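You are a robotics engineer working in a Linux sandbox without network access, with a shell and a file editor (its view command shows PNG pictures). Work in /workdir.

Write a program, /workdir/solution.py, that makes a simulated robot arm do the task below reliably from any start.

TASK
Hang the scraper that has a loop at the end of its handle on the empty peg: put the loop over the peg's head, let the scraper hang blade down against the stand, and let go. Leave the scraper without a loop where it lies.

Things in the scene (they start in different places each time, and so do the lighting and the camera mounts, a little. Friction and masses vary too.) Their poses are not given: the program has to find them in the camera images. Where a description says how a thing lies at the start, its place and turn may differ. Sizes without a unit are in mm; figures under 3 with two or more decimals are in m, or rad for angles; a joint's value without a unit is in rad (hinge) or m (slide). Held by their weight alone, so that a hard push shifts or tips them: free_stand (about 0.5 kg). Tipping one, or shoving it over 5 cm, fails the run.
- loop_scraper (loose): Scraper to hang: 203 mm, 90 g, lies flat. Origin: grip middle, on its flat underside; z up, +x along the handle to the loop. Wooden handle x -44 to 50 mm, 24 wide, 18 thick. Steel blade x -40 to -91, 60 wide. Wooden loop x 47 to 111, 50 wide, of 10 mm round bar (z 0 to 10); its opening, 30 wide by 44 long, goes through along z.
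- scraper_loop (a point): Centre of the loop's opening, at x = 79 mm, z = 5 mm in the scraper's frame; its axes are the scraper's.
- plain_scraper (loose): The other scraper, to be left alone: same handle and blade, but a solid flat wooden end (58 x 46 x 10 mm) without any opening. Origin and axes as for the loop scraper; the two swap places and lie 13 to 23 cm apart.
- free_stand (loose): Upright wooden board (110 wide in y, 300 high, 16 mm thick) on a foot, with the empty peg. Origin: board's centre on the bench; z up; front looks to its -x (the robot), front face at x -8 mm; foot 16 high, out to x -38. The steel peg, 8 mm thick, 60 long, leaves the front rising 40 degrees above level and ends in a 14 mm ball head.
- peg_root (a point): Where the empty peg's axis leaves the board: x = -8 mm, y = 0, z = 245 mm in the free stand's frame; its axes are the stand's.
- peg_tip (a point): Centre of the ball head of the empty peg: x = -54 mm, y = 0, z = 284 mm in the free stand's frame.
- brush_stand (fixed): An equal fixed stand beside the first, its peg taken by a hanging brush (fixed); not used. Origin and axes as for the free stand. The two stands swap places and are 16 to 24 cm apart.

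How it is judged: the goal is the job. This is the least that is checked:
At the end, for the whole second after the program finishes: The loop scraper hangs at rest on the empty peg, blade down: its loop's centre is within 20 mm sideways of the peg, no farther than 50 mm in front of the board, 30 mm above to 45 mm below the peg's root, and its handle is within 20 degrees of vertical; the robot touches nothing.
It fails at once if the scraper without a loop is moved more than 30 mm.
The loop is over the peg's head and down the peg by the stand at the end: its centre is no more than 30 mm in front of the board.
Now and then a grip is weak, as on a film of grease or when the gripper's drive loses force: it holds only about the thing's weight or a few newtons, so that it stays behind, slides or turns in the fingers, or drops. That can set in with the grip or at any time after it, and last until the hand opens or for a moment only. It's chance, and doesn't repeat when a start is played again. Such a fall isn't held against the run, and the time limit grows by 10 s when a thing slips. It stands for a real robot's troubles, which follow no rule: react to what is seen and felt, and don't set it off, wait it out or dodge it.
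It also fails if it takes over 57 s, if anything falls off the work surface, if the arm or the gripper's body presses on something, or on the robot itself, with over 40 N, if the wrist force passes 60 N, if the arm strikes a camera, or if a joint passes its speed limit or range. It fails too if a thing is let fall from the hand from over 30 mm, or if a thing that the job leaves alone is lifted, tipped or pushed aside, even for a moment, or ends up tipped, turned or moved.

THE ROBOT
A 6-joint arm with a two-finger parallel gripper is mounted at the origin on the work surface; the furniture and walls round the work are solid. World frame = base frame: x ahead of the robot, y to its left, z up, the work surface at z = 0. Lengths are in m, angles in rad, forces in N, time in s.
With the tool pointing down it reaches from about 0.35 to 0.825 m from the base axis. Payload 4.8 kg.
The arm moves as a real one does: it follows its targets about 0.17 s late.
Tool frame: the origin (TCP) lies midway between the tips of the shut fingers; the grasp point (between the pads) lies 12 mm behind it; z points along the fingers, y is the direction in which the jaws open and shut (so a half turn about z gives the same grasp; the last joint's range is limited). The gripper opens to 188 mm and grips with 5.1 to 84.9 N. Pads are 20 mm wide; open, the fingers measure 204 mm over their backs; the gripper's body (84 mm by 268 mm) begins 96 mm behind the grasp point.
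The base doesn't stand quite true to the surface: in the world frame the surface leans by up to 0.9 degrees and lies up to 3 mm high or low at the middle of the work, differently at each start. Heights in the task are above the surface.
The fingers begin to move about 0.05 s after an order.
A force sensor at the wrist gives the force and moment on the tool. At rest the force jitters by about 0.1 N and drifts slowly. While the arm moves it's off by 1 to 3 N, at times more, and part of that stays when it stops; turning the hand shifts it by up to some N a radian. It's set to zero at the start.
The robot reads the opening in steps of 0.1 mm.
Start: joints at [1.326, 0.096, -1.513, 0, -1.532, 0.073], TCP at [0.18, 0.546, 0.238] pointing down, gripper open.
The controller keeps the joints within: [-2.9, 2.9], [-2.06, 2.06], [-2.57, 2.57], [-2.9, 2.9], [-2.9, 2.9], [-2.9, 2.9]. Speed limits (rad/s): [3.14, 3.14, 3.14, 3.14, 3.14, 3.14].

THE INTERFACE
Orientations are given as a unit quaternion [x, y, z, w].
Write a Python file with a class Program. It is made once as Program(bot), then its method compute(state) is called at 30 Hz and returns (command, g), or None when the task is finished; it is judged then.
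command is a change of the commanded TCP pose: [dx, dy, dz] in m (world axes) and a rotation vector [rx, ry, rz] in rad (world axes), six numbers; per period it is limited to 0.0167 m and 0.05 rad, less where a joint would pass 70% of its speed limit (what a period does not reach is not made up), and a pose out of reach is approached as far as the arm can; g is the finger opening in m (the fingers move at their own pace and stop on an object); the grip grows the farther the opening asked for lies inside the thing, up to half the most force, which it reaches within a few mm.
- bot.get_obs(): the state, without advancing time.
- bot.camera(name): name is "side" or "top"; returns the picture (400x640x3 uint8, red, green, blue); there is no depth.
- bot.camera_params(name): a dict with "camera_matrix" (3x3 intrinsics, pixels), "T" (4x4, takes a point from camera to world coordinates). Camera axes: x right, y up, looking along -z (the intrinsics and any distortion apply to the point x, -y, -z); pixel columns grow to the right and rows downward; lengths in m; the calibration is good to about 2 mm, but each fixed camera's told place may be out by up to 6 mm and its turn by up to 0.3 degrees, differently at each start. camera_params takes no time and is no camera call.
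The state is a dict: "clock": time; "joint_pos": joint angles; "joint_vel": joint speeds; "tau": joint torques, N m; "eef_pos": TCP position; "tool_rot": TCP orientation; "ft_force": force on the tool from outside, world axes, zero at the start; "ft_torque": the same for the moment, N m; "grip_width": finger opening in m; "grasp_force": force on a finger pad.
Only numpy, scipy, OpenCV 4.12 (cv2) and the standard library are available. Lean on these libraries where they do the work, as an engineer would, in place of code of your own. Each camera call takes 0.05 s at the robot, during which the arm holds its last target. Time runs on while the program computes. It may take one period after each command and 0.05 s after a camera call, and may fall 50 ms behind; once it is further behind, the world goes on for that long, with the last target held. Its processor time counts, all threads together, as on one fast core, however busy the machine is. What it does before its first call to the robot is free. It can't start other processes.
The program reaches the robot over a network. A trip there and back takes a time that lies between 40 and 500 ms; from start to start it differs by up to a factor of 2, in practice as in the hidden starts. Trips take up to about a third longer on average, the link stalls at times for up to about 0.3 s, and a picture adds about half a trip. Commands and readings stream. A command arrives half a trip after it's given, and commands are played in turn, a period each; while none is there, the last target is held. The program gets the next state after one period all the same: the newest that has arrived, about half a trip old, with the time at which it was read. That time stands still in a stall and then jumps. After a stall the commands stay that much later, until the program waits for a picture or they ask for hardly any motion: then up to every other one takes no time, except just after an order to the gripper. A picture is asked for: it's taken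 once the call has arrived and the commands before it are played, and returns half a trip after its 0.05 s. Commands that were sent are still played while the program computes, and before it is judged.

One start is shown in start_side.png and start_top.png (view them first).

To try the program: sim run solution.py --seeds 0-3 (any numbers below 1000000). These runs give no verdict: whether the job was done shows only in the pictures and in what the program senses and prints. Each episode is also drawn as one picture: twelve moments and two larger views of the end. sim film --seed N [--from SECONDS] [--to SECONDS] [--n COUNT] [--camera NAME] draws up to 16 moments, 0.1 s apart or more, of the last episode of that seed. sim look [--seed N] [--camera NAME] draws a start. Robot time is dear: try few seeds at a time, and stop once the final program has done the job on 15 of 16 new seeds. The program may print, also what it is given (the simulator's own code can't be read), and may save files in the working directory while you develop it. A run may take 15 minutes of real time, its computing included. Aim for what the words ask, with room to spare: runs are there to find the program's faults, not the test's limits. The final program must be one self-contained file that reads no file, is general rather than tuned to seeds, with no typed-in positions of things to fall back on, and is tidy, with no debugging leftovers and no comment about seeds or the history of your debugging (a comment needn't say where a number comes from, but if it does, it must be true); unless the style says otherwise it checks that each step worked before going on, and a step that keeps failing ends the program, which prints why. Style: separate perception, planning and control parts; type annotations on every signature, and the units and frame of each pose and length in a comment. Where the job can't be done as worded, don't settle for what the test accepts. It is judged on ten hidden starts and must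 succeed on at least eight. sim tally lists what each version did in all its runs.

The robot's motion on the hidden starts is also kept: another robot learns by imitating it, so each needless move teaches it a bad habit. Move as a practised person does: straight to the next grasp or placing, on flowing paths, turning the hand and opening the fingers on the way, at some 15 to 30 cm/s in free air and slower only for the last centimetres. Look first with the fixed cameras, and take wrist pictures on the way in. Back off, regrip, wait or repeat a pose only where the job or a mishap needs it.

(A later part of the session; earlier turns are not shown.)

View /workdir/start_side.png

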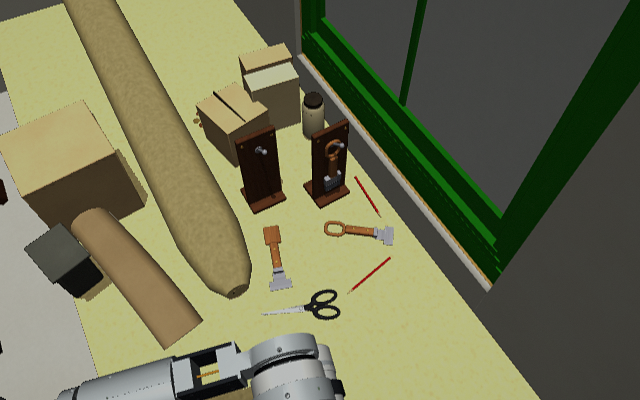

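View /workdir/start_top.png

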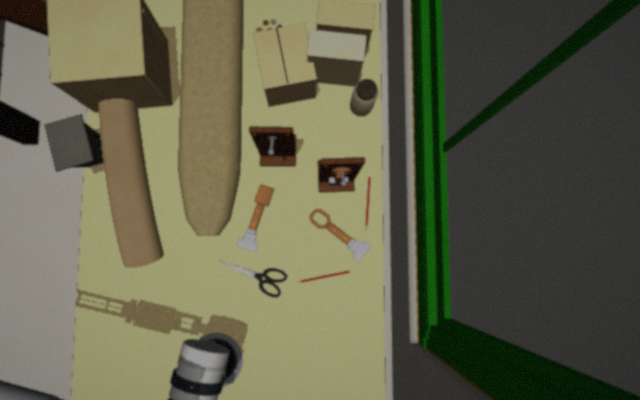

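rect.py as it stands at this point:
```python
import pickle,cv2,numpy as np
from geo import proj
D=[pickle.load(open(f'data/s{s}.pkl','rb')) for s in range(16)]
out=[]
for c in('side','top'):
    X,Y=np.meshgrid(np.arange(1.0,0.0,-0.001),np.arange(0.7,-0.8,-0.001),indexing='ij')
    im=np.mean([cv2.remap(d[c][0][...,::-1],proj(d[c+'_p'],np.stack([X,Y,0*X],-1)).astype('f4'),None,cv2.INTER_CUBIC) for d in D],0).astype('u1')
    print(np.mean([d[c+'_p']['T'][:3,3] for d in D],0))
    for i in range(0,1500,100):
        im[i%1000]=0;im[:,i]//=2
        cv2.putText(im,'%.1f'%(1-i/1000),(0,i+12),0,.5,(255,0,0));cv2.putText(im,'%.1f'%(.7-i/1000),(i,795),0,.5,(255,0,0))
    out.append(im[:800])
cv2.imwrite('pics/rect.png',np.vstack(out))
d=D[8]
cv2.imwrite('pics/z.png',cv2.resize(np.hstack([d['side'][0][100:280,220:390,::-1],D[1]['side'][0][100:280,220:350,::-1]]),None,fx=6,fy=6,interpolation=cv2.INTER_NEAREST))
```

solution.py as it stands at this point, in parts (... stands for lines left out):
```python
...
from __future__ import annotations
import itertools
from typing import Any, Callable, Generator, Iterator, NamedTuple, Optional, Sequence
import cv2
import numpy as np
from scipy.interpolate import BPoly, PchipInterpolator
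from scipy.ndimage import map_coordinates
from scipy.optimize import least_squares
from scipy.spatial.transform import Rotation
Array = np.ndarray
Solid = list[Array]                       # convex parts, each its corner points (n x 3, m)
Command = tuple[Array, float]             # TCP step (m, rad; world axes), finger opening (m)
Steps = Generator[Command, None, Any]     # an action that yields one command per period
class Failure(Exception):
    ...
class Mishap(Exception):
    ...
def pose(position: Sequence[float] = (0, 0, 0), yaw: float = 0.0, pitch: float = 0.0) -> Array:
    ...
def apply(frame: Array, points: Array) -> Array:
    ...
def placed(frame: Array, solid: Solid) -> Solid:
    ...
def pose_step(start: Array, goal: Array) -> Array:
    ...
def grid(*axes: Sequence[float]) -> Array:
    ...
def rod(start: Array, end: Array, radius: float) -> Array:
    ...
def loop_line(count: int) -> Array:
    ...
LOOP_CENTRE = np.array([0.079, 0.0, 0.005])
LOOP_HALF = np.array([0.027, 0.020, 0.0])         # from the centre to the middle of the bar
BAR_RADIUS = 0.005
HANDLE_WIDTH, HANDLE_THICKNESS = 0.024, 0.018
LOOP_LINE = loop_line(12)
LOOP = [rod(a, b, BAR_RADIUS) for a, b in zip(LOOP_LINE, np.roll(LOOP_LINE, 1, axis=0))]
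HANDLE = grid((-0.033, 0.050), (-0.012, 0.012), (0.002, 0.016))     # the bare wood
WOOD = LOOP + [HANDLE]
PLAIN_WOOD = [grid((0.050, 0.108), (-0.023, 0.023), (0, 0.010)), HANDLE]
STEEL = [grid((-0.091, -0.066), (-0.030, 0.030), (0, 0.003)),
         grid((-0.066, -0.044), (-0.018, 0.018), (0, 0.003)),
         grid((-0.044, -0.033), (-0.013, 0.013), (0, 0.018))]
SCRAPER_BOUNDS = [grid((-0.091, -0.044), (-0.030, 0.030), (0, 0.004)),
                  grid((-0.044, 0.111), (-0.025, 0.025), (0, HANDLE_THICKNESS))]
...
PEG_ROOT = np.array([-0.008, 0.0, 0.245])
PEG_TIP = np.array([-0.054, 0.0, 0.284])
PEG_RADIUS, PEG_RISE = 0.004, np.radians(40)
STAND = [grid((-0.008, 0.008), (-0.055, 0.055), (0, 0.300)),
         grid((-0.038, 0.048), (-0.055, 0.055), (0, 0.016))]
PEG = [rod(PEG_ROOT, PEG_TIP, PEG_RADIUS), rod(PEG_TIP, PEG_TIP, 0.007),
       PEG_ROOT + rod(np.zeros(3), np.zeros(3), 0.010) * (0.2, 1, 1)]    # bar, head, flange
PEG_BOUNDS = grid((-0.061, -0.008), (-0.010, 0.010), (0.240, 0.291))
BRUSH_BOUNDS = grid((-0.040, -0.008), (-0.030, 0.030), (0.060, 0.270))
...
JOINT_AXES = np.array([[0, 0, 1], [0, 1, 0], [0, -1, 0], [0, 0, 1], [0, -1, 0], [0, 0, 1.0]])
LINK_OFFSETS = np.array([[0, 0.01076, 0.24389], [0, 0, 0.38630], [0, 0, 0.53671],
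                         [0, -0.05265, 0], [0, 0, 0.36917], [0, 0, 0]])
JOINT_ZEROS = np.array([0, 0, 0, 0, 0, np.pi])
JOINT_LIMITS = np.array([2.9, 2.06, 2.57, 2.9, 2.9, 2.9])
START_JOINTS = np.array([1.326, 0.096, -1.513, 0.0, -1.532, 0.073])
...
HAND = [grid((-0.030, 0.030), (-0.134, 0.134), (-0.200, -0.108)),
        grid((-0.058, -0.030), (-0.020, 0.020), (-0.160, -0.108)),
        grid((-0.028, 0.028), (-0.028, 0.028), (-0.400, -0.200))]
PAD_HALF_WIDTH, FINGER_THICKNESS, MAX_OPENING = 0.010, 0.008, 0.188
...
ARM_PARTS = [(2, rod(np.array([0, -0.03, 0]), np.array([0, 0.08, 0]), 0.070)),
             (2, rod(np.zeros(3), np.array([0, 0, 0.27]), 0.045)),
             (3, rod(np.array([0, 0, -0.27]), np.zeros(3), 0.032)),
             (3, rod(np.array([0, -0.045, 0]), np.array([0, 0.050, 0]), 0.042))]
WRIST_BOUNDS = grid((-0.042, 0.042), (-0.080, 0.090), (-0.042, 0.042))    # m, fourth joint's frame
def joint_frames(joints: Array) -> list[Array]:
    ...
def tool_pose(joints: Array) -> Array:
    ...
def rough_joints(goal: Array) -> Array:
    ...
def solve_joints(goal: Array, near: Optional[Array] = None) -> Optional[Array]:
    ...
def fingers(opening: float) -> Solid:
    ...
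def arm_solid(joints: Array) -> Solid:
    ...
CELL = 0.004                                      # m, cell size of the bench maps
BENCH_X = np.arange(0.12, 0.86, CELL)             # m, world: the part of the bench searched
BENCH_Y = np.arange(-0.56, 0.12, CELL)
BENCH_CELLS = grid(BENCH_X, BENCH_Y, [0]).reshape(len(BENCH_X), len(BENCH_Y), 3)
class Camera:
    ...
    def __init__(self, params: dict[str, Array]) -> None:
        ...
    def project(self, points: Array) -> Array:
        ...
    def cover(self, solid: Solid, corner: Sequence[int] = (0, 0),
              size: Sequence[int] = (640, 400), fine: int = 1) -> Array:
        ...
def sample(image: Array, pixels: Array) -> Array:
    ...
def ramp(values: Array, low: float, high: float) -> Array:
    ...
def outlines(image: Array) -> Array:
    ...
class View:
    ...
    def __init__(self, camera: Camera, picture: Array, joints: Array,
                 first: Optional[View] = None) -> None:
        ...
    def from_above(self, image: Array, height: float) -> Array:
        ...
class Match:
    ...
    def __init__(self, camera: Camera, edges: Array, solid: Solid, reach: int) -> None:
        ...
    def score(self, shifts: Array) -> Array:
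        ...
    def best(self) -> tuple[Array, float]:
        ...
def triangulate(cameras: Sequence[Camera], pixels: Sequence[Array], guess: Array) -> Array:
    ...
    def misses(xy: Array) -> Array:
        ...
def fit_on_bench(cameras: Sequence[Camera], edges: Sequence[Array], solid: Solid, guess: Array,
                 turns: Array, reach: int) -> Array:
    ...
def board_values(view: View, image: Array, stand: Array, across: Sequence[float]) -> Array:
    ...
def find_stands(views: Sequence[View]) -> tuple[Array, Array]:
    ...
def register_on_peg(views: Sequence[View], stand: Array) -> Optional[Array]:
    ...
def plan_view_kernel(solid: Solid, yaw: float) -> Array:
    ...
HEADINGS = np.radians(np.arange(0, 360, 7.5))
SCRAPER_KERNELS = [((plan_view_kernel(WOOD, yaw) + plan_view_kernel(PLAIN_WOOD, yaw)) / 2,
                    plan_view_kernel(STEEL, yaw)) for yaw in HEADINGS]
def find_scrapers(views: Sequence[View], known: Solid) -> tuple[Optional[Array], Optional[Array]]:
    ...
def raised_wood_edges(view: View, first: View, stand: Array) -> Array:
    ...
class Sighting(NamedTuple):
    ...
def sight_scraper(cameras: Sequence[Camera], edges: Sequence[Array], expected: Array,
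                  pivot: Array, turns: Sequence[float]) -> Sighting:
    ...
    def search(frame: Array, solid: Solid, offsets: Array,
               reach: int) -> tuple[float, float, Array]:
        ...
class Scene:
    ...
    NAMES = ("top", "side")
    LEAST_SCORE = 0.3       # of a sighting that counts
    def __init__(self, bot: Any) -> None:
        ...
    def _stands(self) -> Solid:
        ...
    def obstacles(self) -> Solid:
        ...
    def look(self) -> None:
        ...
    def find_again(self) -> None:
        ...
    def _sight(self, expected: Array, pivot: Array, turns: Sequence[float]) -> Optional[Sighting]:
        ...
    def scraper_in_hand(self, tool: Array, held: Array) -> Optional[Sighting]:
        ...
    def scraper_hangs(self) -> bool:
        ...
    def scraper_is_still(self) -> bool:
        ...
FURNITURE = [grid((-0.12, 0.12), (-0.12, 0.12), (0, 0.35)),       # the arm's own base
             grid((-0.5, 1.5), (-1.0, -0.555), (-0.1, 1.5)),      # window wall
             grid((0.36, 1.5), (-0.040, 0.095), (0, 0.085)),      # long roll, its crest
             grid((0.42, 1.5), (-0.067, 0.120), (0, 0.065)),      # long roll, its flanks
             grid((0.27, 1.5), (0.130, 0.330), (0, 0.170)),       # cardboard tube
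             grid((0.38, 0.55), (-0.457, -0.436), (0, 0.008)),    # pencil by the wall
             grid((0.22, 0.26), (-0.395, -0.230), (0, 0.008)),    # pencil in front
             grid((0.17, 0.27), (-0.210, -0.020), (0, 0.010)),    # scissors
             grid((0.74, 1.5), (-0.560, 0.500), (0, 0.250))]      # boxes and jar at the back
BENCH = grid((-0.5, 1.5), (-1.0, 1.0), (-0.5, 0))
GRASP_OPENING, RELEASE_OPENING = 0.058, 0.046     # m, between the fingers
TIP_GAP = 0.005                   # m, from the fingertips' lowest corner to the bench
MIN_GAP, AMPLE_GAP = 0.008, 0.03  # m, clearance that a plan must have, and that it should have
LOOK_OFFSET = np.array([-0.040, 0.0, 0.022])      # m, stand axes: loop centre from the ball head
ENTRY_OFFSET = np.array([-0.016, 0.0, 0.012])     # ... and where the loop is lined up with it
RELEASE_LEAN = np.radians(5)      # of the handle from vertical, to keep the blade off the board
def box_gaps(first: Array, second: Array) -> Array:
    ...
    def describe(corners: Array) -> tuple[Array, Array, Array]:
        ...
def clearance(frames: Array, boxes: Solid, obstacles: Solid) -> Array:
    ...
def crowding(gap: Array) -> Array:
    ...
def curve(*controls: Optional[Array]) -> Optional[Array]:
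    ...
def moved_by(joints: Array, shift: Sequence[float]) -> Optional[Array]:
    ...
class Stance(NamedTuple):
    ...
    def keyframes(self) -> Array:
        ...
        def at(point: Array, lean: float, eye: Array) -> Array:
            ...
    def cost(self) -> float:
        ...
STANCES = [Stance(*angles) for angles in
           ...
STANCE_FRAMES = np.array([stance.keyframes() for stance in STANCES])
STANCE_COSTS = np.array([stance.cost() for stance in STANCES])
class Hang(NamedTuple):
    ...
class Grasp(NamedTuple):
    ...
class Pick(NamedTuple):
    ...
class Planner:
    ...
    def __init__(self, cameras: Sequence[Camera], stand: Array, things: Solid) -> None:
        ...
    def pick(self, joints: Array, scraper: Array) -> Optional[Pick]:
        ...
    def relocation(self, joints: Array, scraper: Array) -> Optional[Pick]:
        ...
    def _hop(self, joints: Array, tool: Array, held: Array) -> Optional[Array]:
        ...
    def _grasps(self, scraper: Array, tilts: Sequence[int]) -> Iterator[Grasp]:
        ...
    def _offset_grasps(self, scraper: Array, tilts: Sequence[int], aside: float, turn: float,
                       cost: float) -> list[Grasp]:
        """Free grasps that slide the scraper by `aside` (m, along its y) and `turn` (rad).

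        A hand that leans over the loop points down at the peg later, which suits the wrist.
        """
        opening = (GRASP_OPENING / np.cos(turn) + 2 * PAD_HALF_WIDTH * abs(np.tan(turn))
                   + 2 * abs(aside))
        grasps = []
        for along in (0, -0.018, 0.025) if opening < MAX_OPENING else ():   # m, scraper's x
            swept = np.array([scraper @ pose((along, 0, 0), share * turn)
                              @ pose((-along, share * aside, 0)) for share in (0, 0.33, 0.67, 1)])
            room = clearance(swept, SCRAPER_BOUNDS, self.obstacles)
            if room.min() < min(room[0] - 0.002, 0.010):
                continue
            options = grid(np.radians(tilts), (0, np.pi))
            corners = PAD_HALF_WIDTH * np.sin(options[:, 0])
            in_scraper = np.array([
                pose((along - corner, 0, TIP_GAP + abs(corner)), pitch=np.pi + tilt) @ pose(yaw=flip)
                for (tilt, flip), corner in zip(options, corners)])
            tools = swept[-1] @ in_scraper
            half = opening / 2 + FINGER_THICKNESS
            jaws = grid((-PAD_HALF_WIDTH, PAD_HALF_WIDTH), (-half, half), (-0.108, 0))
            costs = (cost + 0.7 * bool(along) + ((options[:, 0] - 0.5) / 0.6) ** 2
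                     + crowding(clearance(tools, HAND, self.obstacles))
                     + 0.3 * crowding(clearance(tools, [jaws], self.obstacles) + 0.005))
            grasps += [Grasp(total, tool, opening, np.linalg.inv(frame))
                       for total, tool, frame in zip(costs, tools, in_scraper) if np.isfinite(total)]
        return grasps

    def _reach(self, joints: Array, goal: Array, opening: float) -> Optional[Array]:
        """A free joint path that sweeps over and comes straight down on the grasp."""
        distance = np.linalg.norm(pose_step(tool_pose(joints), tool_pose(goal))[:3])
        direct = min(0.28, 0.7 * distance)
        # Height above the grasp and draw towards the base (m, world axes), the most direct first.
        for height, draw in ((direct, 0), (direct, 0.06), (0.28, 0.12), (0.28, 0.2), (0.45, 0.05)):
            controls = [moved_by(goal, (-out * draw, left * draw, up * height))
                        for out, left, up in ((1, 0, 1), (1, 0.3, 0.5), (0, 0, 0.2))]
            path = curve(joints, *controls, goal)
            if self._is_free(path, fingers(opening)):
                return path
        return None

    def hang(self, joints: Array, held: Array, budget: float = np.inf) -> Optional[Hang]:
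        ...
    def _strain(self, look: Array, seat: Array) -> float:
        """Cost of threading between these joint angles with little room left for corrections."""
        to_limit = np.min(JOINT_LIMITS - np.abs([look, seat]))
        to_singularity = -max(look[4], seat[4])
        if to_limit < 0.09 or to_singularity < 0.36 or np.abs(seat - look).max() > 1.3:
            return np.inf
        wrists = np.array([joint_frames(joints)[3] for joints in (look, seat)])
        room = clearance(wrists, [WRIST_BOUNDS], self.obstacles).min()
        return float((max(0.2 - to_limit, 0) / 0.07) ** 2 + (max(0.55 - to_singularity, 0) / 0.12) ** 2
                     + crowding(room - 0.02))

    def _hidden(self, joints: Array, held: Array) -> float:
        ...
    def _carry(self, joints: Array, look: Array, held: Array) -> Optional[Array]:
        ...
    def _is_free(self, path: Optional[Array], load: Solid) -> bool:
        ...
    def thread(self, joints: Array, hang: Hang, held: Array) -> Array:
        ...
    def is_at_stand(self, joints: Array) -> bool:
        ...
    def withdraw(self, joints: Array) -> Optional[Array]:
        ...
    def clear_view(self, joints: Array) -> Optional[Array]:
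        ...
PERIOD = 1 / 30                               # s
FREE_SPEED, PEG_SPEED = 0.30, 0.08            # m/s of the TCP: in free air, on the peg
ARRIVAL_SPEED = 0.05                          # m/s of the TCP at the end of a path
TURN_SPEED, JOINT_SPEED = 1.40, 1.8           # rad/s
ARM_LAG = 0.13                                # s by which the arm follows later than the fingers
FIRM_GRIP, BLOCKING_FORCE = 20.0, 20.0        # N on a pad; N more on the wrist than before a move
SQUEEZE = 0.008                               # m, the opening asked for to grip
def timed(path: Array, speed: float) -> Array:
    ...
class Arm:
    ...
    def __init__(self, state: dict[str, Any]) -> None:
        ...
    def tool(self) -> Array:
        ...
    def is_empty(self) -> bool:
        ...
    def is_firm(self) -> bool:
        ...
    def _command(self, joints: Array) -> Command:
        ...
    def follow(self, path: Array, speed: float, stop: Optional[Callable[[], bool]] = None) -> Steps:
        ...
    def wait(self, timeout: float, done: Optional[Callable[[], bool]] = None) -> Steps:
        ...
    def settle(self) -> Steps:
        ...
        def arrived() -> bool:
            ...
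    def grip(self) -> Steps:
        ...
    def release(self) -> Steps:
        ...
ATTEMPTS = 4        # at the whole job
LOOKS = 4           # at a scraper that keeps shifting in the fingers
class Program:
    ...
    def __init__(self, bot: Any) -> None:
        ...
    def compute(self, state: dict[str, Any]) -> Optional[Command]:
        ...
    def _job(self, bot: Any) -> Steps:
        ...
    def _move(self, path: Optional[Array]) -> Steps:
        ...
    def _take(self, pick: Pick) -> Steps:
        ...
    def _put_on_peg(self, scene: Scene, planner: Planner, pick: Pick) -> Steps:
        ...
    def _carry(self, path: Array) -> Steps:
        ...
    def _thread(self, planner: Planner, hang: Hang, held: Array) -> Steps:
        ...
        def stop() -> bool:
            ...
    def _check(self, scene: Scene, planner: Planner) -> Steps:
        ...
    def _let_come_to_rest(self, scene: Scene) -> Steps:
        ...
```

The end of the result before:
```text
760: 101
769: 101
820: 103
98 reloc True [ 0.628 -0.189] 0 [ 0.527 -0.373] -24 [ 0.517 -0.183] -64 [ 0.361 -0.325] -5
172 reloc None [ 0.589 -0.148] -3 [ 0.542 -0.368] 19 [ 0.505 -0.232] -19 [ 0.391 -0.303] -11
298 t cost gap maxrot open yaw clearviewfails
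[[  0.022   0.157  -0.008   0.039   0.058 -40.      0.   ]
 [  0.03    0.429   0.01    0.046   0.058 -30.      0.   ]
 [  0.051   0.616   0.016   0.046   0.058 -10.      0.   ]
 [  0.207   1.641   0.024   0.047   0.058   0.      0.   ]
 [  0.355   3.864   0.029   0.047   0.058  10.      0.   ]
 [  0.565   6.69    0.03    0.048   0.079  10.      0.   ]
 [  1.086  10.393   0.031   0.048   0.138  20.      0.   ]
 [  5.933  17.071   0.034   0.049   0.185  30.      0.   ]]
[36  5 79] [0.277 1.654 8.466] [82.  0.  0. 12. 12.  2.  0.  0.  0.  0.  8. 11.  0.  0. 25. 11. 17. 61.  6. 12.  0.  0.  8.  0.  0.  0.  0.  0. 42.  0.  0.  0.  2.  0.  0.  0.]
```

```bash
cd /workdir; cat > ed9.py <<'E'
exec(open('edh.py').read())
rep("        for along in (0, -0.018, 0.025) if opening < MAX_OPENING else ():   # m, scraper's x","        if opening > MAX_OPENING:\n            return grasps\n        for along in (0, -0.018, 0.025):        # m, the pads' x in the scraper frame")
rep("pitch=np.pi + tilt) @ pose(yaw=flip)\n                for","pitch=np.pi + tilt)\n                @ pose(yaw=flip) for")
rep('''** 2 + (max(0.55 - to_singularity, 0) / 0.12) ** 2
                     + crowding''','''** 2
                     + (max(0.55 - to_singularity, 0) / 0.12) ** 2 + crowding''')
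rep("(m, world axes), the most direct first.","(m, world axes), most direct first.")
open('solution.py','w').write(s)
E
python3 ed9.py; awk 'length>100{print FNR": "length}' solution.py; sim run solution.py --seeds 100-107 --film | sed 's/(forces.*limit)//' | grep -v printed:
cat > ends.py <<'E'
import sys,glob,os,cv2,numpy as np
T=[]
for s in sys.argv[1:]:
    im=cv2.imread(max(glob.glob(f'pics/film_*_{s}.png'),key=os.path.getmtime))
    t=cv2.resize(np.hstack([im[760:1000,220:420],im[760:1000,810:980]]),None,fx=1.8,fy=1.8,interpolation=cv2.INTER_CUBIC)
    t=np.hstack([cv2.resize(im[42:162,105:190],(306,432),interpolation=cv2.INTER_CUBIC),t]);cv2.putText(t,s,(3,22),0,.8,(255,0,0),2);T.append(t)
cv2.imwrite('pics/z.png',np.vstack([np.hstack(T[i:i+2]) for i in range(0,len(T),2)]))
E
python3 ends.py $(seq 100 107)
```

View /workdir/pics/z.png

```text
771: 101
seed 100: ran (13.04 s, 0.6 s of it while the program computed)
  peaks : {'wrist_N': 5.09, 'joint_speed': 0.4}
    The scraper hangs on the peg.
seed 101: ran (14.27 s, 0.5 s of it while the program computed)
  peaks : {'wrist_N': 4.32, 'joint_speed': 0.43}
    The scraper hangs on the peg.
seed 102: ran (16.16 s, 0.86 s of it while the program computed)
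  peaks : {'wrist_N': 5.61, 'joint_speed': 0.47}
    Giving up: the scraper with the loop is not seen lying on the bench.
seed 103: ran (14.38 s, 1.03 s of it while the program computed)
  peaks : {'wrist_N': 3.59, 'joint_speed': 0.41}
    The scraper hangs on the peg.
seed 104: ran (12.7 s, 0.47 s of it while the program computed)
  peaks : {'wrist_N': 4.93, 'joint_speed': 0.59}
    The scraper hangs on the peg.
seed 105: ran (13.5 s, 0.5 s of it while the program computed)
  peaks : {'wrist_N': 4.1, 'joint_speed': 0.54}
    The scraper hangs on the peg.
seed 106: ran (3.84 s, 2.2 s of it while the program computed)
  peaks : {'wrist_N': 0.03, 'joint_speed': 0.0}
    Giving up: the scraper cannot be grasped without a collision.
seed 107: ran (13.71 s, 0.56 s of it while the program computed)
  peaks : {'wrist_N': 4.65, 'joint_speed': 0.45}
    The scraper hangs on the peg.
seed 100 drawn, picture: /workdir/pics/film_45_100.png
seed 101 drawn, picture: /workdir/pics/film_45_101.png
seed 102 drawn, picture: /workdir/pics/film_45_102.png
seed 103 drawn, picture: /workdir/pics/film_45_103.png
seed 104 drawn, picture: /workdir/pics/film_45_104.png
seed 105 drawn, picture: /workdir/pics/film_45_105.png
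seed 107 drawn, picture: /workdir/pics/film_45_107.png
8 run
Traceback (most recent call last):
  File "/workdir/ends.py", line 4, in <module>
    im=cv2.imread(max(glob.glob(f'pics/film_*_{s}.png'),key=os.path.getmtime))
                  ~~~^^^^^^^^^^^^^^^^^^^^^^^^^^^^^^^^^^^^^^^^^^^^^^^^^^^^^^^^
ValueError: max() iterable argument is empty
```

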